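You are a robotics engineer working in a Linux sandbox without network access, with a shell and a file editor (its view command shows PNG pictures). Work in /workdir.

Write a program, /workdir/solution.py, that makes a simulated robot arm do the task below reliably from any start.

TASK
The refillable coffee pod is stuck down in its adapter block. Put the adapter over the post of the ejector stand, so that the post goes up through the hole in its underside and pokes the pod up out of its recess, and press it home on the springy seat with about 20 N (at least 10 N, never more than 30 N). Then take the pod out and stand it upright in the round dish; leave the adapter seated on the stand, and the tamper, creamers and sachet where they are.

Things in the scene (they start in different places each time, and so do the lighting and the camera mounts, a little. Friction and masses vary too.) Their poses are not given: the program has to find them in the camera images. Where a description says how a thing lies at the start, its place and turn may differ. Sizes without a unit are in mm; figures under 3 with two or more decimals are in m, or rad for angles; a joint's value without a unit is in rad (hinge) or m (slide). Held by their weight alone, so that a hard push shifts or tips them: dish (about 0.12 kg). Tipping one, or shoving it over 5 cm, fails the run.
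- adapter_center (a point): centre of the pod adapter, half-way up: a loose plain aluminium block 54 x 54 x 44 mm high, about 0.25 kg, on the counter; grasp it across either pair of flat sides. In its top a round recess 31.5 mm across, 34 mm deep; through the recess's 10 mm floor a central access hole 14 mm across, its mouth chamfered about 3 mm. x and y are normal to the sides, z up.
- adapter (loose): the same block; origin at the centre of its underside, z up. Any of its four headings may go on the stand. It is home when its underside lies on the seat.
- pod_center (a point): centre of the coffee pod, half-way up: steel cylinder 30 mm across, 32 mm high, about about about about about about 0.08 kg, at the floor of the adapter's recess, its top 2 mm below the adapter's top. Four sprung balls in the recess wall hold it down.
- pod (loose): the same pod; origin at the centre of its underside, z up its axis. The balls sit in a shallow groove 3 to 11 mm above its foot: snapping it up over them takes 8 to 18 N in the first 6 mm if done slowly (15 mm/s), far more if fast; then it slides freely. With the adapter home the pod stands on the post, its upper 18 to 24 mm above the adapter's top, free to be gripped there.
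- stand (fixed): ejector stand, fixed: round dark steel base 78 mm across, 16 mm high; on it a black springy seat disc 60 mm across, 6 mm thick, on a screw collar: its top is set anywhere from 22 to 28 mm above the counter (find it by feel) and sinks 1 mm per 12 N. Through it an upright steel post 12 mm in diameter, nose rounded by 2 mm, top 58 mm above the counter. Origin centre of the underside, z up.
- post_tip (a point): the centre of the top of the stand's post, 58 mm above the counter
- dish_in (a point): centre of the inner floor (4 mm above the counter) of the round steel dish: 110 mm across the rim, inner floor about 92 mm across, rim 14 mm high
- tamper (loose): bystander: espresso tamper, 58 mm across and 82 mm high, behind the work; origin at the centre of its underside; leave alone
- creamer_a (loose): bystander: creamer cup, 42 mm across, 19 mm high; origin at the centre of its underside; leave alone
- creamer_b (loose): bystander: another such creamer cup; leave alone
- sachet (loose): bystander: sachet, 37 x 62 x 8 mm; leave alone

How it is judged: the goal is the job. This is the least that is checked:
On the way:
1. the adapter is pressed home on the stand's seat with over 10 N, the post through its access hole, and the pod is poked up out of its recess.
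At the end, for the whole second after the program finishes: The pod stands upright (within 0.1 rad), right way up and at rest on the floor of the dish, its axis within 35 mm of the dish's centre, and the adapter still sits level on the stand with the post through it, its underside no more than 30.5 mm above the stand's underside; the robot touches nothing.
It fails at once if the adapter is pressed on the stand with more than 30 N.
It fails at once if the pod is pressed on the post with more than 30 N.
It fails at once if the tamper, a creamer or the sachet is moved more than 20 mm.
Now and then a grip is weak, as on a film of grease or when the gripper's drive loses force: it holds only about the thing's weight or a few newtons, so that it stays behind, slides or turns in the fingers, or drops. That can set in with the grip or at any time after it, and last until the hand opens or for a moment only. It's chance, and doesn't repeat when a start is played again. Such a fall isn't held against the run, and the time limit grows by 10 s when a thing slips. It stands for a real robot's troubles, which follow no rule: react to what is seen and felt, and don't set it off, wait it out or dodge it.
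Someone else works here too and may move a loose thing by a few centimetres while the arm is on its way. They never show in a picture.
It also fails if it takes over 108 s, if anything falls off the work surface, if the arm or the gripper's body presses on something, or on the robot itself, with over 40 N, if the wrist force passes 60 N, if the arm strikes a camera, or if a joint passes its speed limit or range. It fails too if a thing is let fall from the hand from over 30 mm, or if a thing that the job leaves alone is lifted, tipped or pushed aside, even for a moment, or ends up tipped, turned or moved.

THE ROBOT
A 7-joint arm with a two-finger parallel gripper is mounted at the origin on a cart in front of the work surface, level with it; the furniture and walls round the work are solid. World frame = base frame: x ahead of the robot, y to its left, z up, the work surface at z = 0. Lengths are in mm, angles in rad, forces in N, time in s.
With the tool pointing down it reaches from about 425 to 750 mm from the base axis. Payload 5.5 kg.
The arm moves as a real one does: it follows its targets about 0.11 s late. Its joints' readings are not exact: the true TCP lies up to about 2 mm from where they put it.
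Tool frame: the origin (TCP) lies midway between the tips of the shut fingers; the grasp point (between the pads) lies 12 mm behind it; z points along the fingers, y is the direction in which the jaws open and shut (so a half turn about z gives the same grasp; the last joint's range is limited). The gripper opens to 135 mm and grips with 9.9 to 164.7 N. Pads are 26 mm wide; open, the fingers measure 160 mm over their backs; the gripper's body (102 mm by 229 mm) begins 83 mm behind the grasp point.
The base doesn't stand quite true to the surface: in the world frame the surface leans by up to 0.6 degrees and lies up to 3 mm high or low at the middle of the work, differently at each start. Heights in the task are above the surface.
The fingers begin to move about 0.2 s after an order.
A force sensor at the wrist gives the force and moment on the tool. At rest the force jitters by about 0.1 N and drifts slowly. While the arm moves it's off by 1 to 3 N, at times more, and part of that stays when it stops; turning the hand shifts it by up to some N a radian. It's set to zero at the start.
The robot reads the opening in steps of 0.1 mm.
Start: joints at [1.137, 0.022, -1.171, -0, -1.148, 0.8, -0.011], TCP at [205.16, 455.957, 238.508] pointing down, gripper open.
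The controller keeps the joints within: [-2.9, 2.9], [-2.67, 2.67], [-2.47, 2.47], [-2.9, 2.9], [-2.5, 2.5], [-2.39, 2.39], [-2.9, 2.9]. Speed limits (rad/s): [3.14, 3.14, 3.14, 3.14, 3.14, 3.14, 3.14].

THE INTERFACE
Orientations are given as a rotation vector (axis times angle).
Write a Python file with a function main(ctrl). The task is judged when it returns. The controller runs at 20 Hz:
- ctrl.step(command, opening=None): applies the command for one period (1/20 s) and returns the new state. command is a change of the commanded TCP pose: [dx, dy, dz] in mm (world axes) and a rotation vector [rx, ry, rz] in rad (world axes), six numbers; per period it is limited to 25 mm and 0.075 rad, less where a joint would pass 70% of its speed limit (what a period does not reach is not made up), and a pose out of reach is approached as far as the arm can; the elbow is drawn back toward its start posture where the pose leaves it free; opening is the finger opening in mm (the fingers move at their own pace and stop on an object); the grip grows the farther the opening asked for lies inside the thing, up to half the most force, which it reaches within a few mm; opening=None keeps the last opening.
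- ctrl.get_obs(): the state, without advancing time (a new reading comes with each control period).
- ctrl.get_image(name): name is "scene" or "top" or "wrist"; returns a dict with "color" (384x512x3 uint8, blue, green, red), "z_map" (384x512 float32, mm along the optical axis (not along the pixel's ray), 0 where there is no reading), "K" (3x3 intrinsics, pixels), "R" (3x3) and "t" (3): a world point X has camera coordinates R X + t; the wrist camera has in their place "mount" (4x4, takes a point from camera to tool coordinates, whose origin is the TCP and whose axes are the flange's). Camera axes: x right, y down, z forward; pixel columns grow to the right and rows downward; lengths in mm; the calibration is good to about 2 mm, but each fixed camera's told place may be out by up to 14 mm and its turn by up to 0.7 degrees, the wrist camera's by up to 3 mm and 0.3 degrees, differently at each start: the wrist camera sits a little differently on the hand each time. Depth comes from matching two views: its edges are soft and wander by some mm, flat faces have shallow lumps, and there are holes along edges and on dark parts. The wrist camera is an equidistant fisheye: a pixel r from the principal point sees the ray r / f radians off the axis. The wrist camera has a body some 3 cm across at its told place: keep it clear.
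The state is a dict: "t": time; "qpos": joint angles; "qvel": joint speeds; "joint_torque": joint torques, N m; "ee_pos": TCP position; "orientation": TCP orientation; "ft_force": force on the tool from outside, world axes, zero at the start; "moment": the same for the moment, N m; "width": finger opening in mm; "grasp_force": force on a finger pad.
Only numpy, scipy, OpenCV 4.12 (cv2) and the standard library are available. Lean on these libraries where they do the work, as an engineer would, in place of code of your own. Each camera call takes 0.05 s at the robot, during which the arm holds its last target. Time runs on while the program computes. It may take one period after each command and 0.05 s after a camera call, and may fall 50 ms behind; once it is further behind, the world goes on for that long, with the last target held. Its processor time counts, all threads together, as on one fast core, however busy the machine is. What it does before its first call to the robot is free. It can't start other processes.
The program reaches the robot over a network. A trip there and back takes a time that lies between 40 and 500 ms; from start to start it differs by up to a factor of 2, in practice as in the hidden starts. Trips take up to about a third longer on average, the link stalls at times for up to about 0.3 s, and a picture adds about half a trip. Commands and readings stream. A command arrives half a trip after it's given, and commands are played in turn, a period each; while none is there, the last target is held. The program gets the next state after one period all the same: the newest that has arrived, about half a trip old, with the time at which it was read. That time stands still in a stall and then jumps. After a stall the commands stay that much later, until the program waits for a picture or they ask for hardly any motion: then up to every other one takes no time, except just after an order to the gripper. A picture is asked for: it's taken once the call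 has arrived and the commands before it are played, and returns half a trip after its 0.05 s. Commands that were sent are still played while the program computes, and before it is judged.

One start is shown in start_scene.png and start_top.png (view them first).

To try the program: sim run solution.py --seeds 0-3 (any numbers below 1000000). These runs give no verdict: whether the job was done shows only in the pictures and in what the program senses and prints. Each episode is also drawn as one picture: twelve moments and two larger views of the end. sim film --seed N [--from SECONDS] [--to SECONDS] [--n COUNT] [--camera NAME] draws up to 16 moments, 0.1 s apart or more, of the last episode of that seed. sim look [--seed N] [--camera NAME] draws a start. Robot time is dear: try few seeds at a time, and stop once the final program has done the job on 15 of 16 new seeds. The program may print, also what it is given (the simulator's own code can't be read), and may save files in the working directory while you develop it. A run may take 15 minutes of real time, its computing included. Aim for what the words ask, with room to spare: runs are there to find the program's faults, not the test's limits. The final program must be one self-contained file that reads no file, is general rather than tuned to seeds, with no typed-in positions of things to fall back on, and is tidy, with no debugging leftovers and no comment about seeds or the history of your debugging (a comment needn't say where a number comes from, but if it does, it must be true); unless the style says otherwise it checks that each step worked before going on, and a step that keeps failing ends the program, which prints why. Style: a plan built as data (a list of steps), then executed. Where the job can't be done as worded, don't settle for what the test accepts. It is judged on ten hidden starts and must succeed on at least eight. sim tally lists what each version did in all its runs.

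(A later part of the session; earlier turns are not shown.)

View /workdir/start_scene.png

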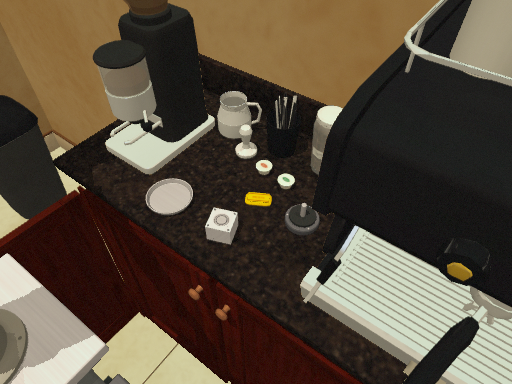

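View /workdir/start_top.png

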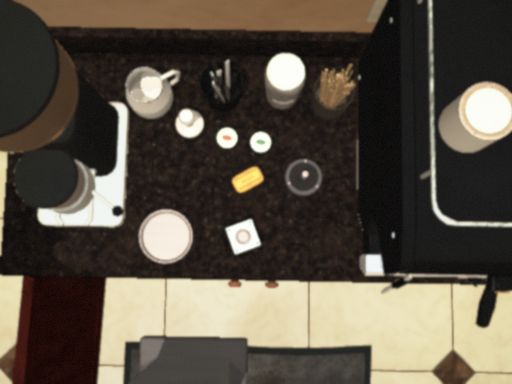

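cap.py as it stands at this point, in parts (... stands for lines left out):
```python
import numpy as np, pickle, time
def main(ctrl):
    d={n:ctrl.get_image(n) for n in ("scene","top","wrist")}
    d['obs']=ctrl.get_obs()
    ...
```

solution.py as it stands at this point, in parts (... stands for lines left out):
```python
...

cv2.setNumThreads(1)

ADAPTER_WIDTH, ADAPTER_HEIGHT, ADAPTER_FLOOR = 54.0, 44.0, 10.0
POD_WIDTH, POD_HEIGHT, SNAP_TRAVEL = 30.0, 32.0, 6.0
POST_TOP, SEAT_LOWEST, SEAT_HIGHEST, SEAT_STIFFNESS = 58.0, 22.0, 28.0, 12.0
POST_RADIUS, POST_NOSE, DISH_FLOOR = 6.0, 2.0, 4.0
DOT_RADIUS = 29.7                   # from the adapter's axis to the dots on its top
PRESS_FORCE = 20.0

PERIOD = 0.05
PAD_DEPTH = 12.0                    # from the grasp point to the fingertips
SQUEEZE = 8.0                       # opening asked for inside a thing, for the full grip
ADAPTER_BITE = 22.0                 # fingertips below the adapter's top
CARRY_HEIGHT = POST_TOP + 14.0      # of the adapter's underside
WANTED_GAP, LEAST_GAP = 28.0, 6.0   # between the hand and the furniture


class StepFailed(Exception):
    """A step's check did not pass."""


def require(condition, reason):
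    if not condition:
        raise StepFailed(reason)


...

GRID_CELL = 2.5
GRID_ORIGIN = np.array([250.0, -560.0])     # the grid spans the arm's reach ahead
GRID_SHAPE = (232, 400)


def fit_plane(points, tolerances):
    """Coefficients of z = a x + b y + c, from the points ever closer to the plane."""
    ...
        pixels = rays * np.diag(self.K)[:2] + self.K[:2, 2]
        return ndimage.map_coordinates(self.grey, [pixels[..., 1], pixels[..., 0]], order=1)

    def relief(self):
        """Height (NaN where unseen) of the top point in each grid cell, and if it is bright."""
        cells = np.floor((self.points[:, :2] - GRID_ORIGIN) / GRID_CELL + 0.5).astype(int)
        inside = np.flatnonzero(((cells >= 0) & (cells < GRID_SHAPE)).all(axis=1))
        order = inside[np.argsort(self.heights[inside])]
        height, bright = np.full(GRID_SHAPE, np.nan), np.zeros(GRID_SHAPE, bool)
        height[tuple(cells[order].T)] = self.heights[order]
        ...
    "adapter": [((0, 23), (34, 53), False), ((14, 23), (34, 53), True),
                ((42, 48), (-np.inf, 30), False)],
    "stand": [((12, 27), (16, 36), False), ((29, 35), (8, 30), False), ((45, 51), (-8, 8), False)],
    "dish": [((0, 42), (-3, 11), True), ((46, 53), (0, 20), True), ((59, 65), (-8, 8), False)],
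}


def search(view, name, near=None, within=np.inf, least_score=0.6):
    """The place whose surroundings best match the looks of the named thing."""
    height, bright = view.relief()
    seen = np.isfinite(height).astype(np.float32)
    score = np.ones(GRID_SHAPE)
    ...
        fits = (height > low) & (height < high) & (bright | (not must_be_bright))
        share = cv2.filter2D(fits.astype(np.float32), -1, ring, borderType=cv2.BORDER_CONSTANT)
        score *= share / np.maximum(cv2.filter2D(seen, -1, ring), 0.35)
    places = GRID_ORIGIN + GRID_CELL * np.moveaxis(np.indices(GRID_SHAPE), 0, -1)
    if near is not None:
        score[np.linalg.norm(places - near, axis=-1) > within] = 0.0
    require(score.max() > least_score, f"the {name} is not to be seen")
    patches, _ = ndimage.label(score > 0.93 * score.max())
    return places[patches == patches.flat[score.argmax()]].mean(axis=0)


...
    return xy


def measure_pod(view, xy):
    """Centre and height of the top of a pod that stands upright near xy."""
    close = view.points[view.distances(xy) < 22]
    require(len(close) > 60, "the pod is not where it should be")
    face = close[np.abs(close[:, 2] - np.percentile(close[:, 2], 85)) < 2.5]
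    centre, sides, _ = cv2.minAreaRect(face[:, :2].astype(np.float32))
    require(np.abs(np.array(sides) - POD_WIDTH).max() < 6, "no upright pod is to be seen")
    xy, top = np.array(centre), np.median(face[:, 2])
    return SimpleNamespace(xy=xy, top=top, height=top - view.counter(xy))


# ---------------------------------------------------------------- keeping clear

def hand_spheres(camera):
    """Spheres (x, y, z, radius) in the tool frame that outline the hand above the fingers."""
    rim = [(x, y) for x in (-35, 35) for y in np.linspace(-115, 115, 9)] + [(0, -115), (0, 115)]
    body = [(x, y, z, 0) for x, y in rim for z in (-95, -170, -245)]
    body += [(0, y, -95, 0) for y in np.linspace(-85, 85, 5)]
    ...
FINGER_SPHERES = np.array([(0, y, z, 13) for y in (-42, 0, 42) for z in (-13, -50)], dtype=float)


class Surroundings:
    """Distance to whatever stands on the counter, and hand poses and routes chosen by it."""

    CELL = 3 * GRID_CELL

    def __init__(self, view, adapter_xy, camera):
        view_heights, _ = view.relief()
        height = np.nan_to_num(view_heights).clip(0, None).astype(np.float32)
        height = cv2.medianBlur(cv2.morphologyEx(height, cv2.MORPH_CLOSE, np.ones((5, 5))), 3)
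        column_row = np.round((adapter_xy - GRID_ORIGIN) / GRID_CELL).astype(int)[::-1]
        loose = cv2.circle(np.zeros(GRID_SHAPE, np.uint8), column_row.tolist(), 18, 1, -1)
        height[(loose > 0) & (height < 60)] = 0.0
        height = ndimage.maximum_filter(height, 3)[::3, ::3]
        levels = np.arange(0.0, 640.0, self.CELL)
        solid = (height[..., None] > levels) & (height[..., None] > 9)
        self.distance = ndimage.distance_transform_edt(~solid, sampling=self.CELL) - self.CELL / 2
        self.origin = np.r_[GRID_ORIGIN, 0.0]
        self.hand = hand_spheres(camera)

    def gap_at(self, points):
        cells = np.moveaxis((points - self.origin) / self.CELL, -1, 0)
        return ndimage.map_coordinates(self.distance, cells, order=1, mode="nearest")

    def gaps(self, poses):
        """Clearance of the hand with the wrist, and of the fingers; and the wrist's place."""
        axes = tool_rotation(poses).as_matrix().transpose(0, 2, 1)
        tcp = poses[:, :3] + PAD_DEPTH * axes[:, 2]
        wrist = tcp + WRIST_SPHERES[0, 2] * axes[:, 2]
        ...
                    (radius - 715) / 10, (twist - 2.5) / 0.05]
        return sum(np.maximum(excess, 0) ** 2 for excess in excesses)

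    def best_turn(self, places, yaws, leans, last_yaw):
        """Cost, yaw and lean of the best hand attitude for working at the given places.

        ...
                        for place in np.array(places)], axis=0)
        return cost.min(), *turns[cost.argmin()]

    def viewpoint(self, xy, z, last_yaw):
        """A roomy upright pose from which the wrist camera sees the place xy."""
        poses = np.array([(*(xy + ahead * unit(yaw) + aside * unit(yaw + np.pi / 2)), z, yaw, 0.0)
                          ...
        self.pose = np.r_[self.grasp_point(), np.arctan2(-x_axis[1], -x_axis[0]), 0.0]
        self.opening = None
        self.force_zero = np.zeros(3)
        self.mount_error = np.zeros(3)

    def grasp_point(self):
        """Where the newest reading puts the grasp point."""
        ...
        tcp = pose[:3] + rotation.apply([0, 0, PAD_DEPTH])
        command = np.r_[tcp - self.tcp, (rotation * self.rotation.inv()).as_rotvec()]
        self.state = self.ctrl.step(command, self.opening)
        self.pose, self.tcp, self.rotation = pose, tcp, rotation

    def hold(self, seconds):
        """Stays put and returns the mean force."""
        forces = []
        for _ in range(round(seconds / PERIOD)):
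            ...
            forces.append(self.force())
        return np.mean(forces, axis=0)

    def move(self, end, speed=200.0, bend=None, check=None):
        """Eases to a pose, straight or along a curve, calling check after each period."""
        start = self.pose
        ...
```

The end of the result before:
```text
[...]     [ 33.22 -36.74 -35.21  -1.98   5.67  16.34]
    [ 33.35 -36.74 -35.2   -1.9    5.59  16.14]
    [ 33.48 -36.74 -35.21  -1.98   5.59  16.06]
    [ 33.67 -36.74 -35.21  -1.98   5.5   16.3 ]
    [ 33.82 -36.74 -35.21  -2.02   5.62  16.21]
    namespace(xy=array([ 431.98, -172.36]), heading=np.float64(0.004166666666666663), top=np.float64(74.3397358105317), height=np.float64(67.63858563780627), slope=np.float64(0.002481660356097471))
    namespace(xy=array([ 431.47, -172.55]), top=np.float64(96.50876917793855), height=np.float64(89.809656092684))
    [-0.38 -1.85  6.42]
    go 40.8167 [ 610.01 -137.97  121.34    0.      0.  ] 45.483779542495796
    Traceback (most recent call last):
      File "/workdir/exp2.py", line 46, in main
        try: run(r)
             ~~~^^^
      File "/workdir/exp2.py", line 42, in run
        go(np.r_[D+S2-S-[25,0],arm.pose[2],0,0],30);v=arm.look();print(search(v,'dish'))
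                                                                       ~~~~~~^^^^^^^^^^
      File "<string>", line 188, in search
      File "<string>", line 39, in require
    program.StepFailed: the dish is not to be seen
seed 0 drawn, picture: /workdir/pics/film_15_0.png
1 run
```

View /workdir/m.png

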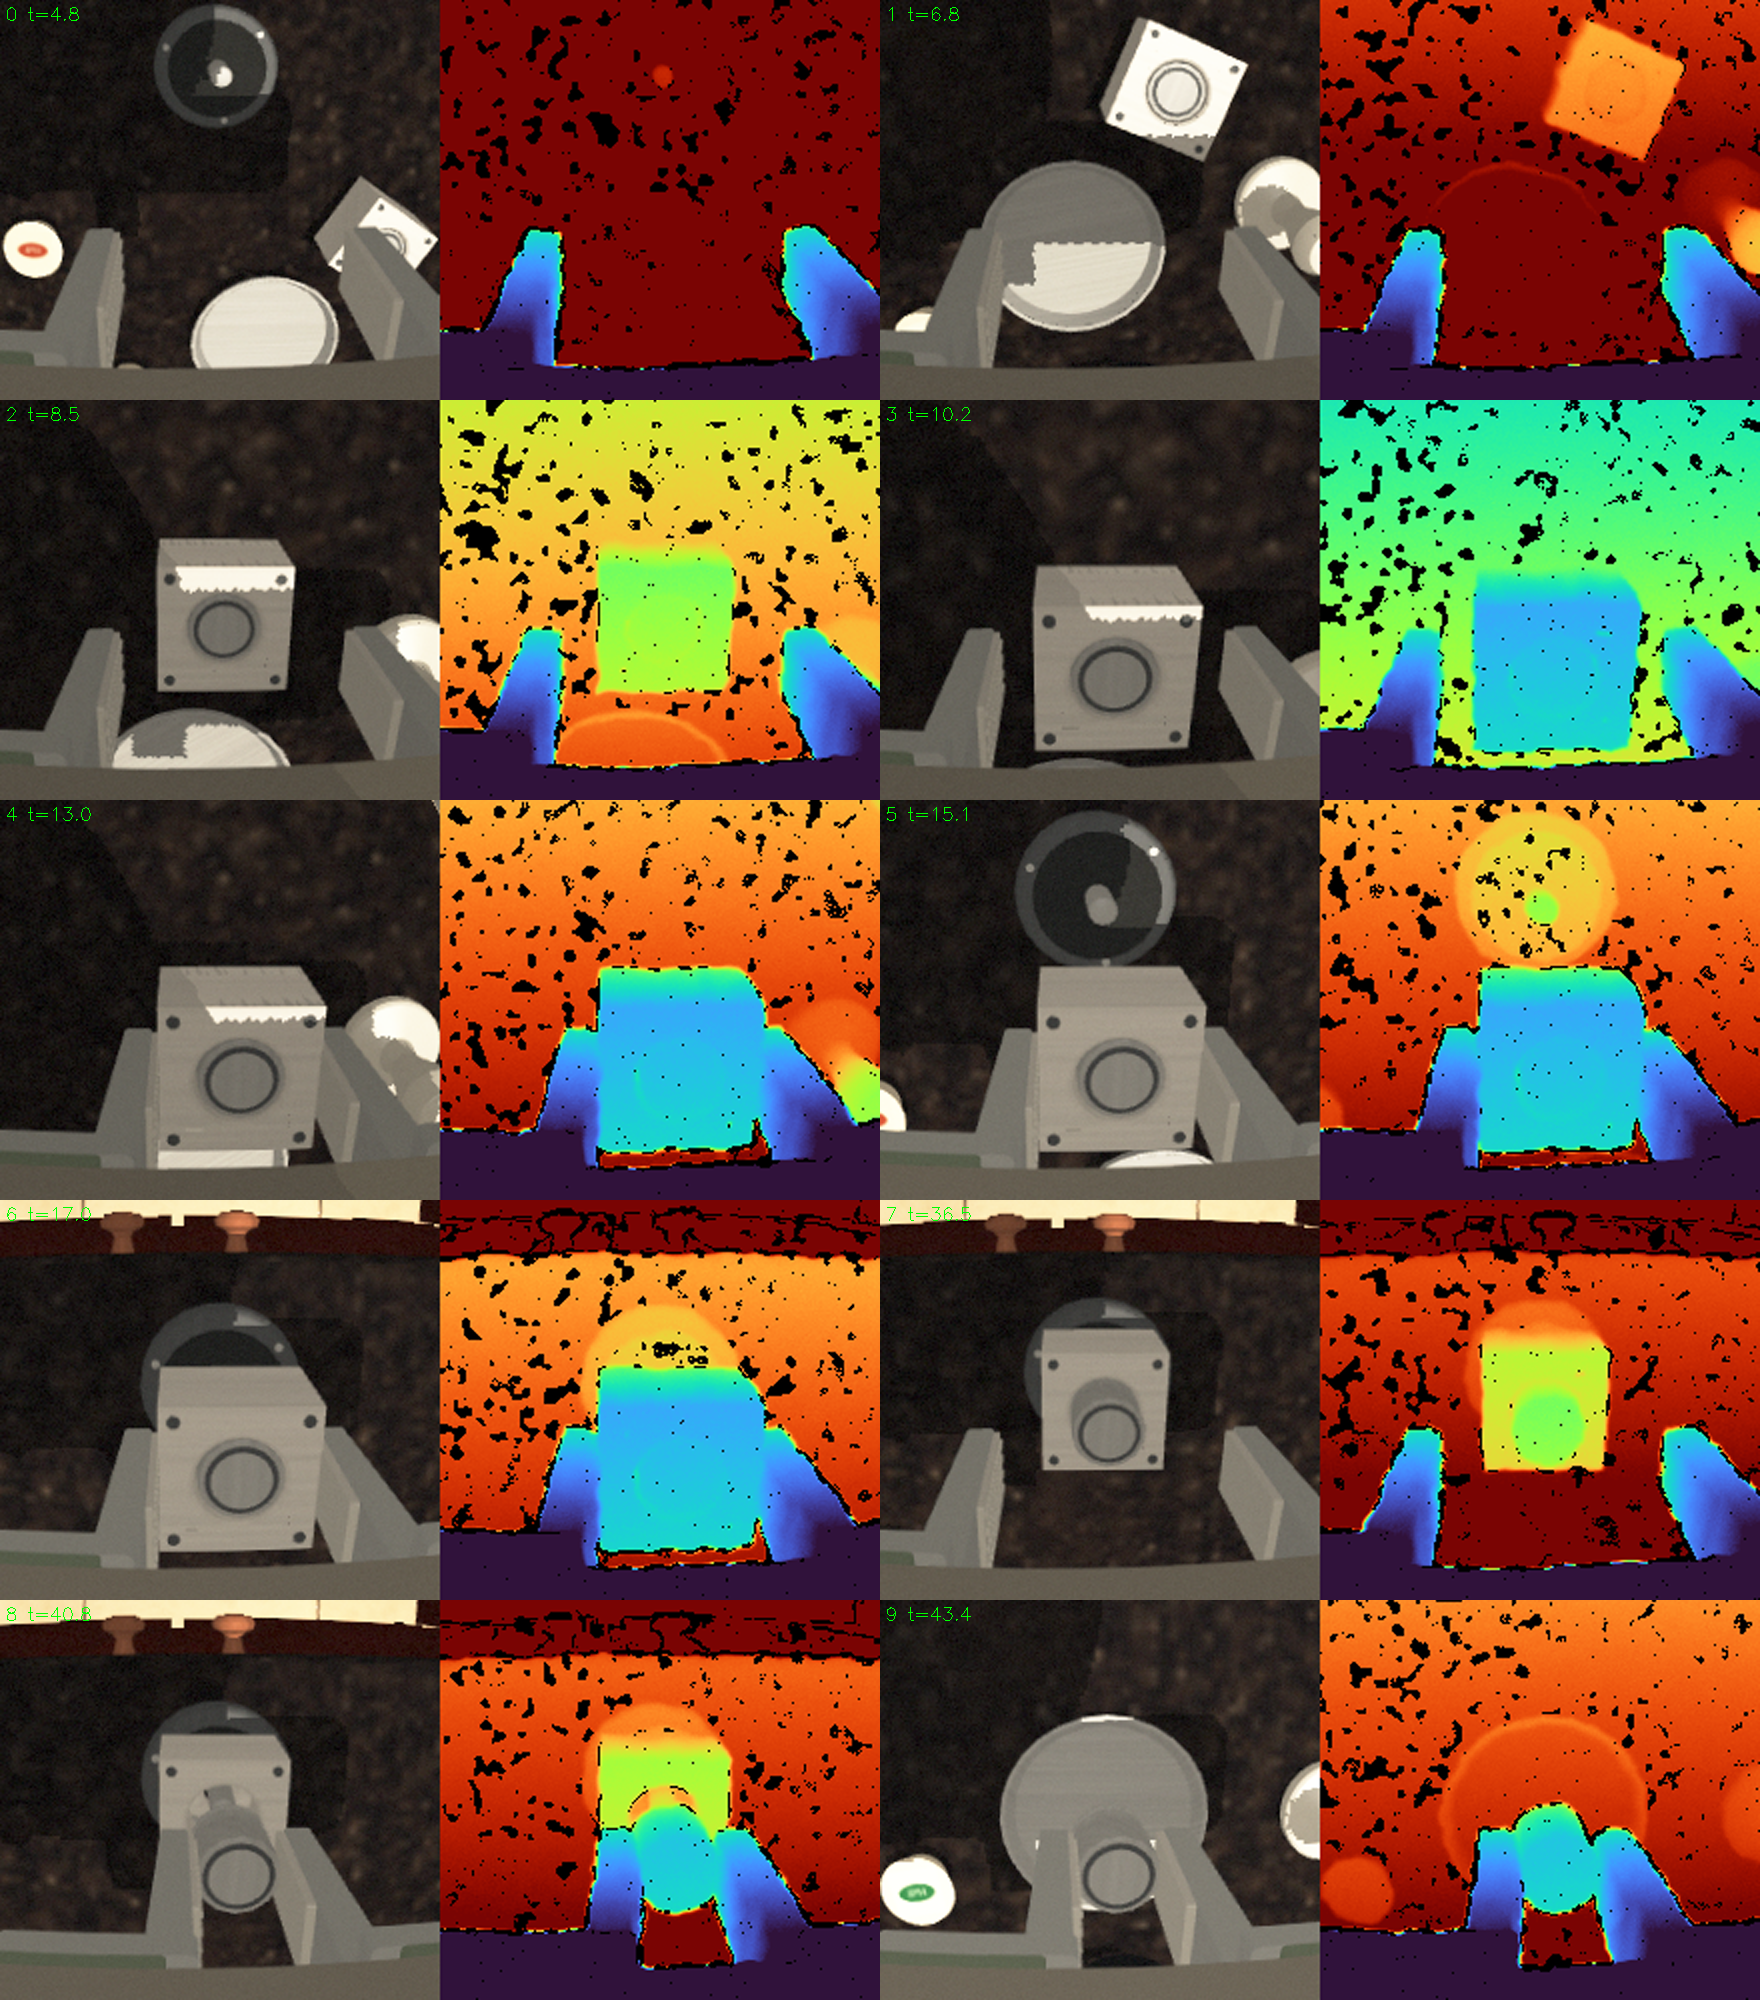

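```bash
cd /workdir; python3 - <<'E'
s=open('solution.py').read()
a=s.index('ADAPTER_WIDTH, ADAPTER_HEIGHT');b=s.index('class StepFailed')
s=s[:a]+'''ADAPTER_WIDTH, ADAPTER_HEIGHT, ADAPTER_FLOOR = 54.0, 44.0, 10.0
POD_WIDTH, POD_HEIGHT, SNAP_TRAVEL = 30.0, 32.0, 6.0
POST_TOP, POST_RADIUS, POST_NOSE = 58.0, 6.0, 2.0
SEAT_LOWEST, SEAT_HIGHEST, SEAT_STIFFNESS = 22.0, 28.0, 12.0
DISH_FLOOR, DISH_RIM = 4.0, 14.0
DOT_RADIUS = 29.7       # from the adapter's axis to the four dark dots on its top
RING_RADIUS = 11.7      # of the dark ring on the pod's top
PRESS_FORCE = 20.0

PERIOD = 0.05
PAD_DEPTH, PAD_WIDTH = 12.0, 26.0   # from the grasp point to the fingertips; across a pad
SQUEEZE, JAW_ROOM = 8.0, 26.0       # openings asked for inside a thing, and round it
ADAPTER_BITE = 10.0                 # grasp point below the adapter's top
CARRY_HEIGHT = 80.0                 # of a carried thing's underside
HOVER_HEIGHT = 125.0                # of the grasp point: the fingers clear the loaded stand
PEEK = 45.0                         # step past a target, to see it beside a carried thing
WANTED_GAP, TIGHT_GAP, LEAST_GAP = 28.0, 14.0, 3.0      # from the hand to the furniture
YAWS, LEANS = np.arange(-3.0, 2.55, 0.1), np.linspace(-0.5, 0.5, 11)
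MOST_FAILURES = 4                   # of one step


'''+s[b:]

a=s.index('def measure_pod(');b=s.index('# ---------------------------------------------------------------- keeping clear')
s=s[:a]+'''def measure_pod(view, xy):
    """Centre, height and slope of the top of a pod that stands right way up near xy."""
    close = view.points[view.distances(xy) < 11]
    require(len(close) > 40, "the pod is not where it should be")
    plane = fit_plane(close[close[:, 2] > np.percentile(close[:, 2], 90) - 8], (8, 3, 1.5))
    darkness = dark_marks(view, xy, plane, 32)
    ring = RING_RADIUS * unit(np.linspace(0, 2 * np.pi, 36, endpoint=False))
    centres = xy + np.mgrid[-8:8.1:0.4, -8:8.1:0.4].reshape(2, -1).T
    xy = centres[np.sqrt(darkness(centres[:, None] + ring)).sum(axis=1).argmax()]
    require(np.percentile(darkness(xy + ring), 25) > 0.1, "the pod's top is not in view")
    top = xy @ plane[:2] + plane[2]
    return SimpleNamespace(xy=xy, top=top, height=top - view.counter(xy),
                           slope=np.hypot(*(plane[:2] - view.plane[:2])))


'''+s[b:]
s=s.replace('''    "dish": [(''','''    "pod": [((0, 9), (24, 44), True), ((26, 31), (-8, 23), False)],
    "dish": [(''')
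s=s.replace('''    def relief(self):
        """Height (NaN where unseen) of the top point in each grid cell, and if it is bright."""''','''    def relief(self, ceiling=np.inf):
        """Height (NaN where unseen) of the top point in each grid cell, and if it is bright."""''')
s=s.replace('(cells < GRID_SHAPE)).all(axis=1))','(cells < GRID_SHAPE)).all(axis=1)\n                                & (self.heights < ceiling))')
s=s.replace('''def search(view, name, near=None, within=np.inf, least_score=0.6):
    """The place whose surroundings best match the looks of the named thing."""
    height, bright = view.relief()''','''def search(view, name, near=None, within=np.inf, ceiling=np.inf):
    """The place that best matches the looks of the named thing, ignoring all above ceiling."""
    height, bright = view.relief(ceiling)''').replace('> least_score','> 0.55')
s=s.replace('''    places = GRID_ORIGIN + GRID_CELL * np.moveaxis(np.indices(GRID_SHAPE), 0, -1)
''','').replace('np.linalg.norm(places - near, axis=-1)','np.linalg.norm(GRID_PLACES - near, axis=-1)').replace('return places[patches','return GRID_PLACES[patches')
s=s.replace('GRID_SHAPE = (232, 400)\n','GRID_SHAPE = (232, 400)\nGRID_PLACES = GRID_ORIGIN + GRID_CELL * np.moveaxis(np.indices(GRID_SHAPE), 0, -1)\n')

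a=s.index('    def __init__(self, view, adapter_xy');b=s.index('    def gap_at(')
s=s[:a]+'''    def __init__(self, view, adapter_xy, camera):
        seen, bright = view.relief()
        height = np.nan_to_num(seen).clip(0, None).astype(np.float32)
        height = cv2.medianBlur(cv2.morphologyEx(height, cv2.MORPH_CLOSE, np.ones((5, 5))), 3)
        adapter = (np.linalg.norm(GRID_PLACES - adapter_xy, axis=-1) < 45) & (height < 60)
        height[adapter] = 0.0
        on_counter = ndimage.binary_closing(np.abs(seen) < 30, np.ones((7, 7)))
        bare = on_counter & (height < 9) & ~ndimage.binary_opening(bright) | adapter
        self.bare = ndimage.distance_transform_edt(bare, sampling=GRID_CELL)
        height = ndimage.maximum_filter(height, 3)[::3, ::3, None]
        solid = (height > np.arange(0.0, 640.0, self.CELL) - 4) & (height > 10)
        self.distance = ndimage.distance_transform_edt(~solid, sampling=self.CELL) - self.CELL / 2
        self.origin = np.r_[GRID_ORIGIN, 0.0]
        self.hand = hand_spheres(camera)

    def bare_radius(self, xy):
        """How far the bare counter extends round the given places."""
        cells = np.moveaxis((xy - self.origin[:2]) / GRID_CELL, -1, 0)
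        return ndimage.map_coordinates(self.bare, cells, order=1)

'''+s[b:]
s=s.replace('''"""Clearance of the hand with the wrist, and of the fingers; and the wrist's place."""''','''"""For each pose: the clearance of hand and wrist, that of the fingers, the wrist's
        distance from the base axis, and the last joint's turn."""''')
a=s.index('    def best_turn(');b=s.index('    def viewpoint(')
s=s[:a]+'''    def best_yaw(self, site, yaws, lean, last_yaw):
        """Cost and yaw of the best way to turn the hand for working at a site."""
        cost = np.max([self.cost(np.c_[site.xy + past * unit(yaws), np.full(len(yaws), z),
                                       yaws, np.full(len(yaws), lean)])
                       for z, past in site.stops], axis=0) + 0.5 * np.abs(yaws - last_yaw)
        return cost.min(), yaws[cost.argmin()]

    def best_grip(self, source, yaws, target, last_yaw):
        """Yaw and lean for taking a thing at one site, so that it can be put down level
        at another, and the least gap they leave at the first."""
        options = []
        for lean in LEANS:
            cost, yaw = self.best_yaw(source, yaws, lean, last_yaw)
            if target is not None:
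                cost += self.best_yaw(target, YAWS, lean, yaw)[0]
            options.append((cost + max(10 * lean, -16 * lean), yaw, lean))
        _, yaw, lean = min(options)
        poses = np.array([(*source.xy, z, yaw, lean) for z, _ in source.stops])
        return yaw, lean, self.gaps(poses)[0].min()

'''+s[b:]
s=s.replace('''class Surroundings:''','''# Where the hand has work: stops are (height of the grasp point, distance past xy along the yaw).
Site = namedtuple("Site", "xy stops")


class Surroundings:''')

a=s.index('    def move(self');
s=s[:a]+'''    def move(self, end, speed=200.0, bend=None):
        """Eases to a pose, straight or along a curve, noting where the fingers lose a thing."""
        start = self.pose
        bend = (start + end) / 2 if bend is None else bend
        legs = np.abs(np.diff(curve(start, bend, end, np.linspace(0, 1, 11)), axis=0))
        length = np.linalg.norm(legs[:, :3], axis=1).sum()
        seconds = max(length / speed, np.sqrt(length / 200), legs[:, 3].sum() / 0.8,
                      legs[:, 4].sum() / 0.3, 0.2)
        phase = np.linspace(0, np.pi, int(seconds / PERIOD) + 2)[1:]
        for pose in curve(start, bend, end, (1 - np.cos(phase)) / 2):
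            self.send(pose)

    def move_to_height(self, z, speed=200.0):
        self.move(shifted(self.pose, dz=z - self.pose[2]), speed)

    def settle(self):
        """Waits until the readings show the arm at rest at its target."""
        for _ in range(60):
            before = self.state
            self.send(self.pose)
            elapsed = self.state["t"] - before["t"]
            still = np.linalg.norm(self.state["ee_pos"] - before["ee_pos"]) < 2.5 * elapsed
            if still and np.linalg.norm(self.state["ee_pos"] - self.tcp) < 3.0:
                self.sag = self.grasp_point()[2] - self.pose[2]
                return
        raise StepFailed("the arm does not reach its target")

    def settled_force(self):
        """The force once every command has been played, which a picture waits for."""
        self.hold(0.4)
        self.ctrl.get_image("wrist")
        return self.hold(0.2)

    def zero_force(self):
        self.settle()
        self.force_zero = self.force_zero + self.hold(0.25)

    def set_fingers(self, opening):
        """Orders an opening and waits until the fingers reach it or bear on something."""
        self.opening = opening
        closing = opening < self.state["width"]
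        for _ in range(40):
            self.send(self.pose)
            arrived = abs(self.state["width"] - opening) < 1.5
            if arrived or (closing and self.state["grasp_force"] > 30):
                break
        self.hold(0.15)

    def holds(self):
        """Whether something keeps the closed fingers apart."""
        return self.gripping and self.state["width"] > self.opening + SQUEEZE / 2

    def grip(self, width):
        self.set_fingers(width - SQUEEZE)
        self.gripping, self.held_at = True, self.pose[:2]
        require(self.holds() and self.state["width"] < width + 4, "the fingers closed badly")

    def release(self):
        """Opens the fingers and rises clear."""
        if self.gripping:
            self.gripping = False
            self.set_fingers(self.opening + SQUEEZE + JAW_ROOM)
        if self.pose[2] < HOVER_HEIGHT:
            self.move_to_height(HOVER_HEIGHT + 5)

    def look(self):
        self.settle()
        image = self.ctrl.get_image("wrist")
        self.hold(PERIOD)
        return wrist_view(image, self.state, self.mount_error)

    def yielding_pose(self):
        """The target, given way a little to a sideways force."""
        sideways = self.force()[:2]
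        size = np.linalg.norm(sideways)
        return shifted(self.pose, *sideways / max(size, 1e-6) * np.clip(0.008 * (size - 2.5), 0, 0.06))

    def give_way(self, seconds):
        for _ in range(round(seconds / PERIOD)):
            self.send(self.yielding_pose())

    def feel_down(self, z, limit, patience=PERIOD):
        """Lowers the grasp point to z, giving way sideways. Returns True if instead the upward
        force stood at limit for patience seconds.

        The target leads the newest reading by little, and by less as the force grows,
        which bounds the force whatever the delay on the link.
        """
        blocked = 0
        while self.pose[2] > z:
            force = self.force()[2]
            lead = min(2.0, 0.8 + (limit - force) / SEAT_STIFFNESS)
            room = self.pose[2] - (self.grasp_point()[2] - self.sag - lead)
            drop = np.clip(room, 0.4 * PERIOD, 7.0 * PERIOD) if force < limit else 0.0
            blocked = 0 if drop else blocked + 1
            if blocked * PERIOD >= patience:
                return True
            self.send(shifted(self.yielding_pose(), dz=-drop))
        return False


# ---------------------------------------------------------------- the job's steps

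class Job:
    """The arm, and what is known so far about the things."""

    def __init__(self, ctrl):
        self.ctrl, self.arm = ctrl, Arm(ctrl)
        self.room = None                                # the Surroundings
        self.stand = self.dish = None                   # places
        self.adapter = self.pod = None                  # last measurements
        self.adapter_xy = self.pod_xy = None            # where to look for them
        self.counter_z = 0.0                            # at the place last worked at
        self.hang = 0.0                                 # grasp point above the held underside
        self.picked_at = None                           # pose in which the adapter was taken
        self.on_post = False

    def travel(self, end, loaded=False):
        """Moves to a pose by a route that keeps clear of the surroundings."""
        start = self.arm.pose
        bend = self.room.best_bend(start, end, self.hang if loaded else None)
        gaps = self.room.gaps(curve(start, bend, end, np.linspace(0, 1, 30)))[0]
        require(gaps.min() >= min(LEAST_GAP, gaps[0]), "there is no room for the hand")
        self.arm.move(end, 130.0 if loaded else 220.0, bend)

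    def view_of(self, xy, z):
        self.travel(self.room.viewpoint(xy, z, min(self.arm.pose[3], 0.5)))
        return self.arm.look()

    def hunt(self, name, xy):
        """A view of a loose thing and its place: first near xy, then round about."""
        middle = (self.stand + self.dish + self.adapter_xy) / 3
        for place, z in ((xy, 160.0), (middle, 260.0), (middle + [-60, -90], 260.0),
                         (middle + [60, 60], 260.0)):
            view = self.view_of(place, z)
            try:
                return view, search(view, name)
            except StepFailed:
                continue
        raise StepFailed(f"the {name} is nowhere to be seen")

    def stand_site(self):
        hang = ADAPTER_HEIGHT - ADAPTER_BITE
        return Site(self.stand, [(self.counter_z + SEAT_LOWEST + hang, 0.0),
                                 (self.counter_z + CARRY_HEIGHT + hang, 0.0),
                                 (self.counter_z + CARRY_HEIGHT + hang, PEEK)])

    def dish_site(self):
        return Site(self.dish, [(self.counter_z + DISH_FLOOR + POD_HEIGHT - 5, 0.0),
                                (self.counter_z + CARRY_HEIGHT + POD_HEIGHT, 0.0)])

    def adapter_grip(self, xy, turn=0.0):
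        """Yaw, lean and gap for gripping the adapter at xy, turned from its flat sides."""
        site = Site(xy, [(self.adapter.top - ADAPTER_BITE, 0.0), (HOVER_HEIGHT, 0.0)])
        yaws = wrap(self.adapter.heading + turn + np.arange(4) * np.pi / 2)
        target = None if turn or self.on_post else self.stand_site()
        return self.room.best_grip(site, yaws, target, self.arm.pose[3])

    def z_for(self, underside):
        """Height of the grasp point that puts the held underside so far above the counter."""
        return self.counter_z + underside + self.hang

    def check_adapter_in_hand(self, view):
        """Measures how the adapter hangs in the fingers, and fails if it hangs badly."""
        require(self.arm.holds(), "the adapter fell from the fingers")
        self.adapter = measure_adapter(view, self.arm.pose[:2])
        bite = self.adapter.top - self.arm.pose[2]
        require(ADAPTER_BITE - 10 < bite < ADAPTER_BITE + 5, "the adapter slid in the fingers")
        require(self.adapter.slope < 0.06, "the adapter turned in the fingers")
        self.hang = ADAPTER_HEIGHT - bite


def survey(job):
    view = overhead_view(job.ctrl.get_image("top"))
    camera = job.ctrl.get_image("wrist")["mount"][:3, 3]
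    job.adapter_xy, job.stand, job.dish = (search(view, name) for name in ("adapter", "stand", "dish"))
    job.room = Surroundings(view, job.adapter_xy, camera)


def find_stand(job):
    """The stand cannot move, so it ties the overhead survey to the wrist camera."""
    job.arm.opening = ADAPTER_WIDTH + JAW_ROOM
    view = job.view_of(job.stand, 200.0)
    post = measure_post(view, search(view, "stand", job.stand, 50.0))
    shift = post - job.stand
    job.stand, job.dish, job.adapter_xy = post, job.dish + shift, job.adapter_xy + shift
    job.counter_z = view.counter(post)
    job.room.origin = np.r_[job.room.origin[:2] + shift, job.counter_z]


def free_hand(job):
    """Puts back an adapter that still hangs in the fingers, and lets go."""
    arm = job.arm
    if arm.holds() and not job.on_post:
        job.travel(shifted(job.picked_at, dz=arm.pose[2] - job.picked_at[2]), loaded=True)
        arm.move_to_height(job.picked_at[2] + ADAPTER_BITE + PAD_DEPTH + 3)
        arm.zero_force()
        arm.feel_down(job.picked_at[2] - 2, limit=3.0)
    if arm.gripping:
        job.adapter_xy = arm.held_at
    arm.release()


def find_adapter(job):
    job.on_post = False
    if np.linalg.norm(job.adapter_xy - job.stand) < 25:
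        view = job.view_of(job.stand, 160.0)
        around_post = view.heights[np.abs(view.distances(job.stand) - 21) < 3]
        job.on_post = np.median(around_post) > POST_TOP
    if job.on_post:
        job.adapter_xy = job.stand
    else:
        view, job.adapter_xy = job.hunt("adapter", job.adapter_xy)
    job.adapter = measure_adapter(view, job.adapter_xy)
    require(job.adapter.slope < 0.25, "the adapter does not lie level")


def reach_adapter(job, turn=0.0):
    """Lowers the open fingers round the adapter, having seen from just above it that it
    is still there."""
    arm = job.arm
    yaw, lean, _ = job.adapter_grip(job.adapter.xy, turn)
    arm.opening = ADAPTER_WIDTH / np.cos(turn) + JAW_ROOM
    height = HOVER_HEIGHT if job.on_post else job.adapter.top + 40
    job.travel(np.r_[job.adapter.xy, height, yaw, lean])
    job.adapter_xy = job.adapter.xy
    job.adapter = measure_adapter(arm.look(), job.adapter.xy)
    correction = wrap(job.adapter.heading + turn - yaw, np.pi / 2)
    require(np.linalg.norm(job.adapter.xy - job.adapter_xy) < 7 and abs(correction) < 0.1,
            "the adapter has been moved")
    arm.move(np.r_[job.adapter.xy, job.adapter.top + 30, yaw + correction, lean])
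    arm.move_to_height(job.adapter.top - ADAPTER_BITE, 60.0)
    arm.zero_force()
    job.picked_at, job.hang = arm.pose, ADAPTER_HEIGHT - ADAPTER_BITE


def adapter_is_hemmed_in(job):
    return not job.on_post and job.adapter_grip(job.adapter.xy)[2] < TIGHT_GAP


def draw_adapter_out(job):
    """Takes the adapter by two corners to a place where its flat sides can be gripped."""
    arm, start = job.arm, job.adapter.xy
    places = [start + distance * direction for distance in (30, 55, 80, 110)
              for direction in unit(np.arange(12) * np.pi / 6)]
    needed = min(42.0, job.room.bare_radius(start[None])[0] - 2)
    places = [place for place in places if job.room.bare_radius(place[None])[0] > 48
              and job.room.bare_radius(np.linspace(start, place, 12)).min() > needed]
    yaw, lean, _ = job.adapter_grip(start, np.pi / 4)
    slides = [np.linspace(*np.c_[[start, place], [[job.adapter.top - ADAPTER_BITE, yaw, lean]] * 2], 8)
              for place in places]
    places = [place for place, poses in zip(places, slides)
              if job.room.gaps(poses)[0].min() > LEAST_GAP]
    place = next((place for place in places if job.adapter_grip(place)[2] > TIGHT_GAP + 6), None)
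    if place is None:
        return
    reach_adapter(job, np.pi / 4)
    arm.grip(ADAPTER_WIDTH * np.sqrt(2) - 2)
    arm.move(shifted(arm.pose, dz=5.0))
    arm.move(shifted(arm.pose, *(place - start)), 80.0)
    arm.zero_force()
    arm.feel_down(job.picked_at[2] - 2, limit=3.0)
    arm.release()
    job.adapter_xy = place
    find_adapter(job)


def grip_adapter(job):
    job.arm.grip(ADAPTER_WIDTH)
    if job.on_post:
        job.arm.give_way(0.5)


def carry_adapter(job):
    arm = job.arm
    arm.move_to_height(job.z_for(CARRY_HEIGHT), 100.0)
    job.check_adapter_in_hand(arm.look())
    lean = arm.pose[4]
    _, yaw = job.room.best_yaw(job.stand_site(), YAWS, lean, arm.pose[3])
    job.travel(np.r_[job.stand + PEEK * unit(yaw), job.z_for(CARRY_HEIGHT), yaw, lean], loaded=True)


def align_with_post(job):
    """Sees adapter and post in one picture, so that the camera's errors cancel."""
    arm = job.arm
    view = arm.look()
    job.check_adapter_in_hand(view)
    job.stand = measure_post(view, job.stand)
    job.counter_z = view.counter(job.stand)
    # The jaws centre the adapter, which shows how far sideways the camera really sits.
    arm.mount_error[1] += (job.adapter.xy - arm.grasp_point()[:2]) @ unit(arm.pose[3] + np.pi / 2)
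    over_post = shifted(arm.pose, *(job.stand - job.adapter.xy))
    over_post[2] = job.z_for(POST_TOP + 12)
    arm.move(over_post, 80.0)
    arm.move_to_height(job.z_for(POST_TOP + 3), 30.0)
    arm.zero_force()


def thread_onto_post(job):
    arm = job.arm
    if arm.feel_down(job.z_for(POST_TOP - ADAPTER_FLOOR + 3), limit=9.0, patience=1.5):
        arm.move_to_height(job.z_for(CARRY_HEIGHT), 40.0)
        raise StepFailed("the post did not enter the hole")
    job.on_post = True


def snap_pod_loose(job):
    arm = job.arm
    loose = POST_TOP - ADAPTER_FLOOR - SNAP_TRAVEL - 4
    blocked = arm.feel_down(job.z_for(loose), limit=23.0)
    if blocked:
        arm.move(shifted(arm.pose, dz=1.0))
    job.check_adapter_in_hand(arm.look())
    require(job.adapter.height - ADAPTER_HEIGHT < loose + 3, "the pod did not come loose")


def find_seat(job):
    touched = job.arm.feel_down(job.z_for(SEAT_LOWEST - 4), limit=7.0)
    require(touched, "the seat was not felt")


def press_home(job):
    arm = job.arm
    lowest = arm.pose[2] - 4.5
    force = arm.settled_force()[2]
    while force < PRESS_FORCE - 1.5 and arm.pose[2] > lowest:
        arm.move(shifted(arm.pose, dz=-np.clip((PRESS_FORCE - force) / SEAT_STIFFNESS, 0.25, 0.9)))
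        force = arm.settled_force()[2]
    underside = arm.pose[2] - job.z_for(0.0)
    arm.move(shifted(arm.pose, dz=force / SEAT_STIFFNESS))
    require(force >= PRESS_FORCE - 1.5, "the force did not build up")
    require(underside < SEAT_HIGHEST + 1, "the adapter stuck above the seat")
    print(f"pressed home with {force:.1f} N")


def pod_grip(job, xy, z):
    """Yaw and lean for gripping the pod at xy with the grasp point near z."""
    site = Site(xy, [(z, 0.0), (HOVER_HEIGHT, 0.0)])
    return job.room.best_grip(site, YAWS, job.dish_site(), job.arm.pose[3])[:2]


def check_ejection(job):
    arm = job.arm
    arm.release()
    job.travel(np.r_[job.stand, HOVER_HEIGHT + 5, pod_grip(job, job.stand, job.counter_z + 85)])
    view = arm.look()
    job.adapter, job.pod = measure_adapter(view, job.stand), measure_pod(view, job.stand)
    require(job.adapter.height - ADAPTER_HEIGHT < SEAT_HIGHEST + 2 and job.adapter.slope < 0.06,
            "the adapter is not seated")
    require(job.pod.top - job.adapter.top > 15, "the pod is not poked up")


def pod_on_post(job):
    return np.linalg.norm(job.pod.xy - job.stand) < 6


def grip_pod(job):
    """Grips the pod as low as the fingertips may go."""
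    arm = job.arm
    lean = arm.pose[4]
    tips = PAD_DEPTH * np.cos(lean) + PAD_WIDTH / 2 * abs(np.sin(lean))
    lowest = job.adapter.top + 4.5 if pod_on_post(job) else job.pod.top - 17
    arm.opening = POD_WIDTH + JAW_ROOM
    arm.move(np.r_[job.pod.xy, job.pod.top + tips + 8, arm.pose[3:]])
    arm.move_to_height(lowest + tips, 50.0)
    arm.zero_force()
    job.hang = arm.pose[2] - (job.pod.top - POD_HEIGHT)
    arm.grip(POD_WIDTH)
    arm.give_way(0.3)


def lift_pod(job):
    arm = job.arm
    arm.move_to_height(job.z_for(CARRY_HEIGHT + 4), 30.0 if pod_on_post(job) else 80.0)
    arm.settle()
    require(arm.holds(), "the pod stayed behind")


def carry_pod(job):
    """Brings the pod low over the dish, looking twice in case the dish has been moved."""
    arm = job.arm
    lean = arm.pose[4]
    _, yaw = job.room.best_yaw(job.dish_site(), YAWS, lean, arm.pose[3])
    job.travel(np.r_[job.dish, arm.pose[2], yaw, lean], loaded=True)
    for foot in (DISH_RIM + 22, DISH_FLOOR + 6):
        view = arm.look()
        require(arm.holds(), "the pod fell from the fingers")
        job.dish = search(view, "dish", job.dish, 100.0, ceiling=DISH_RIM + 8)
        job.counter_z = view.counter(job.dish)
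        job.hang = arm.pose[2] - (measure_pod(view, arm.pose[:2]).top - POD_HEIGHT)
        if np.linalg.norm(job.dish - arm.pose[:2]) > 6:
            _, yaw = job.room.best_yaw(job.dish_site(), YAWS, lean, arm.pose[3])
            job.travel(np.r_[job.dish, arm.pose[2], yaw, lean], loaded=True)
        arm.move_to_height(job.z_for(foot), 60.0)


def set_pod_down(job):
    arm = job.arm
    arm.zero_force()
    arm.feel_down(job.z_for(DISH_FLOOR - 3), limit=2.5)
    arm.release()


def check_pod_in_dish(job):
    view = job.arm.look()
    job.dish = search(view, "dish", job.dish, 40.0, ceiling=DISH_RIM + 8)
    job.pod = measure_pod(view, search(view, "pod", job.dish, 50.0))
    require(pod_stands_in_dish(job), "the pod does not stand well in the dish")


def pod_stands_in_dish(job):
    return (np.linalg.norm(job.pod.xy - job.dish) < 22 and job.pod.slope < 0.08
            and abs(job.pod.height - DISH_FLOOR - POD_HEIGHT) < 3)


def find_pod(job):
    """Finds a pod that was lost and brings the hand over it."""
    arm = job.arm
    arm.release()
    view = job.view_of(arm.held_at, 160.0)
    over_post = view.heights[view.distances(job.stand) < 9]
    if len(over_post) > 30 and np.median(over_post) > POST_TOP + POD_HEIGHT - 6:
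        xy = job.stand
    else:
        view, xy = job.hunt("pod", arm.held_at)
    job.pod = measure_pod(view, xy)
    job.travel(np.r_[job.pod.xy, HOVER_HEIGHT + 5, pod_grip(job, job.pod.xy, job.pod.top - 5)])
    job.pod = measure_pod(arm.look(), job.pod.xy)


# ---------------------------------------------------------------- the plan

# action: what to do; restart: the step to go back to if it fails; when: whether it is needed.
Step = namedtuple("Step", "action restart when", defaults=[lambda job: True])


def off_post(job):
    return not job.on_post


PLAN = [
    Step(survey, survey),
    Step(find_stand, survey),
    Step(free_hand, free_hand),
    Step(find_adapter, free_hand),
    Step(draw_adapter_out, free_hand, when=adapter_is_hemmed_in),
    Step(reach_adapter, free_hand),
    Step(grip_adapter, free_hand),
    Step(carry_adapter, free_hand, when=off_post),
    Step(align_with_post, free_hand, when=off_post),
    Step(thread_onto_post, free_hand, when=off_post),
    Step(snap_pod_loose, free_hand),
    Step(find_seat, free_hand),
    Step(press_home, free_hand),
    Step(check_ejection, free_hand),
    Step(find_pod, find_pod, when=lambda job: job.pod_lost),
    Step(grip_pod, find_pod),
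    Step(lift_pod, find_pod),
    Step(carry_pod, find_pod),
    Step(set_pod_down, find_pod),
    Step(check_pod_in_dish, find_pod),
]


def main(ctrl):
    job = Job(ctrl)
    actions = [step.action for step in PLAN]
    failures = Counter()
    index = 0
    while index < len(PLAN):
        step = PLAN[index]
        name = step.action.__name__
        try:
            if step.when(job):
                print(f"{job.arm.state['t']:5.1f} s  {name}")
                step.action(job)
            index += 1
        except StepFailed as reason:
            failures[name] += 1
            print(f"{name} failed: {reason}")
            if failures[name] >= MOST_FAILURES:
                print(f"giving up, as {name} keeps failing")
                return
            index = actions.index(step.restart)
    print("done: the pod stands in the dish and the adapter sits on the stand")
'''
s=s.replace('when=lambda job: job.pod_lost','when=lambda job: job.pod is None')
s=s.replace('''        self.mount_error = np.zeros(3)
''','''        self.mount_error = np.zeros(3)      # of the wrist camera's told place, in the tool frame
        self.sag = 0.0                      # height read minus height asked for, at rest
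        self.gripping = False
        self.held_at = None                 # where the fingers last held something
''')
s=s.replace('''        self.pose, self.tcp, self.rotation = pose, tcp, rotation
''','''        self.pose, self.tcp, self.rotation = pose, tcp, rotation
        if self.holds():
            self.held_at = self.grasp_point()[:2]
''').replace(', noting where the fingers lose a thing','')
s=s.replace('when=lambda job: job.pod is None','when=lambda job: job.arm.opening < ADAPTER_WIDTH + SQUEEZE')
open('solution.py','w').write(s)
E
cat > mkdev.sh <<'E'
#!/bin/bash
# builds dev.py = solution.py + recorder
sed 's/^def main(ctrl)/def real_main(ctrl)/' solution.py > dev.py
cat rec.py >> dev.py
E
cat > rec.py <<'E'

import pickle as _p, traceback as _tb
np.set_printoptions(precision=2,suppress=True,linewidth=160)
class Rec:
    def __init__(s,c): s.c=c;s.log=[];s.ims=[];s.pend=None
    def get_obs(s): return s.c.get_obs()
    def step(s,a,w=None):
        o=s.c.step(a,w);s.log.append((a,w,o))
        if s.pend: s.ims.append((*s.pend,o));s.pend=None
        return o
    def get_image(s,n):
        im=s.c.get_image(n)
        if s.pend: s.ims.append((*s.pend,s.c.get_obs()))
        s.pend=(n,im);return im
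_tr=Job.travel;_G=[]
def _t(job,end,loaded=False):
    st=job.arm.pose;b=job.room.best_bend(st,end,job.hang if loaded else None) if False else None
    _tr(job,end,loaded)
_mv=Arm.move
def _m(arm,end,speed=200.,bend=None):
    if bend is not None:
        g=_J[0].room.gaps(curve(arm.pose,bend,end,np.linspace(0,1,30)));print('        go',end,'gap %.0f fing %.0f'%(g[0].min(),g[1].min()))
    _mv(arm,end,speed,bend)
Arm.move=_m
_J=[];_ji=Job.__init__
def _i(job,c): _ji(job,c);_J.append(job)
Job.__init__=_i
_fd=Arm.feel_down
def _f(arm,z,limit,patience=PERIOD):
    n=len(arm.ctrl.log);p=arm.pose;r=_fd(arm,z,limit,patience);F=np.array([l[2]['ft_force'] for l in arm.ctrl.log[n-1:]])-arm.force_zero
    print('        feel',r,'under %.1f fz %.1f lat %.1f'%(arm.pose[2]-_J[0].z_for(0),F[:,2].max(),np.hypot(F[:,0],F[:,1]).max()),(arm.pose-p)[:2]);return r
Arm.feel_down=_f
def main(c):
    r=Rec(c)
    try: real_main(r)
    except Exception: print(_tb.format_exc())
    j=_J[0];print('end',j.pod,j.dish,j.arm.mount_error)
    import time;n='data/run_%d.pkl'%(time.time()*1000%1e8);print(n);_p.dump((r.log,r.ims),open(n,'wb'))
E
chmod +x mkdev.sh; ./mkdev.sh; sim run dev.py --seeds 0-2
```

```text
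seed 0: ran (50.23 s, 0.47 s of it while the program computed)
  peaks (forces smoothed over 0.04 s; joint_speed as a share of its limit): {'wrist_N': 15.25, 'joint_speed': 0.33}
  printed:
      0.0 s  survey
      0.0 s  find_stand
            go [ 476.13 -161.92  200.      0.4     0.  ] gap 72 fing 99
      4.9 s  free_hand
      4.9 s  find_adapter
            go [605.45 -63.85 160.     0.8    0.  ] gap 59 fing 71
      6.8 s  reach_adapter
            go [544.41 -62.71  91.11   1.     0.  ] gap 33 fing 57
     10.3 s  grip_adapter
     11.1 s  carry_adapter
            go [ 456.29 -133.55  121.64    1.      0.  ] gap 51 fing 65
     13.8 s  align_with_post
     16.7 s  thread_onto_post
            feel False under 50.9 fz 0.9 lat 3.5 [-0.01 -0.01]
     18.2 s  snap_pod_loose
            feel False under 37.7 fz 14.9 lat 7.1 [-0.78 -0.48]
     21.1 s  find_seat
            feel True under 22.1 fz 7.3 lat 1.2 [0. 0.]
     25.6 s  press_home
    pressed home with 19.4 N
     30.6 s  check_ejection
            go [ 430.96 -171.17  130.      1.      0.  ] gap 109 fing 62
     33.1 s  grip_pod
     35.8 s  lift_pod
     37.1 s  carry_pod
            go [ 634.19 -137.92  116.57   -0.4     0.  ] gap 39 fing 49
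     42.8 s  set_pod_down
            feel True under 4.2 fz 2.9 lat 1.1 [0. 0.]
     47.8 s  check_pod_in_dish
    done: the pod stands in the dish and the adapter sits on the stand
    end namespace(xy=array([ 633.4, -137.7]), top=np.float64(43.74958866169109), height=np.float64(36.546440024721804), slope=np.float64(0.015149322393740866)) [ 632.05 -134.55] [0.   1.42 0.  ]
    data/run_14726007.pkl
seed 1: ran (35.88 s, 0.54 s of it while the program computed)
  peaks (forces smoothed over 0.04 s; joint_speed as a share of its limit): {'wrist_N': 1.99, 'joint_speed': 0.39}
  printed:
      0.0 s  survey
      0.0 s  find_stand
            go [ 496.77 -204.08  200.      0.4     0.  ] gap 60 fing 99
      5.4 s  free_hand
      5.4 s  find_adapter
            go [ 591.39 -224.25  160.      0.8     0.  ] gap 53 fing 91
    find_adapter failed: the adapter's top is not in view
      7.4 s  free_hand
      7.4 s  find_adapter
            go [ 597.23 -194.56  160.      0.4     0.  ] gap 56 fing 91
      9.3 s  reach_adapter
            go [ 590.63 -284.91   85.18    1.97    0.2 ] gap 26 fing 58
    reach_adapter failed: the adapter's top is not in view
     12.8 s  free_hand
     13.2 s  find_adapter
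            go [ 596.32 -195.65  160.      0.4     0.  ] gap 32 fing 76
     16.5 s  reach_adapter
            go [ 590.45 -284.93   85.19    1.97    0.2 ] gap 27 fing 58
    reach_adapter failed: the adapter's top is not in view
     20.0 s  free_hand
     20.4 s  find_adapter
            go [ 596.14 -195.67  160.      0.4     0.  ] gap 32 fing 76
     23.8 s  reach_adapter
            go [ 590.58 -284.92   85.13    1.96    0.2 ] gap 26 fing 58
    reach_adapter failed: the adapter's top is not in view
     27.2 s  free_hand
     27.6 s  find_adapter
            go [ 596.27 -195.66  160.      0.4     0.  ] gap 32 fing 76
     31.0 s  reach_adapter
            go [ 590.58 -285.15   85.12    1.96    0.2 ] gap 26 fing 58
    reach_adapter failed: the adapter's top is not in view
    giving up, as reach_adapter keeps failing
    end None [ 505.65 -123.33] [0. 0. 0.]
    data/run_14701393.pkl
seed 2: ran (53.13 s, 0.46 s of it while the program computed)
  peaks (forces smoothed over 0.04 s; joint_speed as a share of its limit): {'wrist_N': 18.34, 'joint_speed': 0.36}; upsets: ['dish was moved 19 mm at 9.8 s']
  printed:
      0.0 s  survey
      0.0 s  find_stand
            go [ 654.2  -138.77  200.      0.4     0.  ] gap 38 fing 56
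      5.2 s  free_hand
      5.2 s  find_adapter
            go [539.06 -86.45 160.     0.4    0.  ] gap 72 fing 70
      7.2 s  reach_adapter
            go [486.33 -67.99  84.28   1.16   0.  ] gap 61 fing 57
     10.6 s  grip_adapter
     11.4 s  carry_adapter
            go [617.23 -59.49 114.1    1.2    0.  ] gap 23 fing 22
     14.6 s  align_with_post
     17.3 s  thread_onto_post
            feel False under 50.7 fz 0.9 lat 0.8 [0. 0.]
     19.2 s  snap_pod_loose
            feel False under 37.7 fz 12.1 lat 1.9 [0. 0.]
     21.9 s  find_seat
            feel True under 26.1 fz 9.6 lat 1.8 [0. 0.]
     25.2 s  press_home
    pressed home with 21.3 N
     32.1 s  check_ejection
            go [ 599.18 -101.85  130.      1.2     0.1 ] gap 64 fing 69
     35.1 s  grip_pod
     37.6 s  lift_pod
     39.0 s  carry_pod
            go [ 541.64 -258.43  114.25    1.5     0.1 ] gap 31 fing 53
            go [ 557.   -267.5   114.25    1.7     0.1 ] gap 29 fing 83
     46.1 s  set_pod_down
            feel True under 4.1 fz 7.5 lat 1.5 [0. 0.]
     50.8 s  check_pod_in_dish
    done: the pod stands in the dish and the adapter sits on the stand
    end namespace(xy=array([ 556.51, -267.86]), top=np.float64(35.724553575308505), height=np.float64(36.80265299436044), slope=np.float64(0.020172101670171916)) [ 555.  -267.5] [0.   1.25 0.  ]
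    data/run_14732328.pkl
seed 0 drawn, picture: /workdir/pics/film_18_0.png
seed 1 drawn, picture: /workdir/pics/film_18_1.png
seed 2 drawn, picture: /workdir/pics/film_18_2.png
3 run
```

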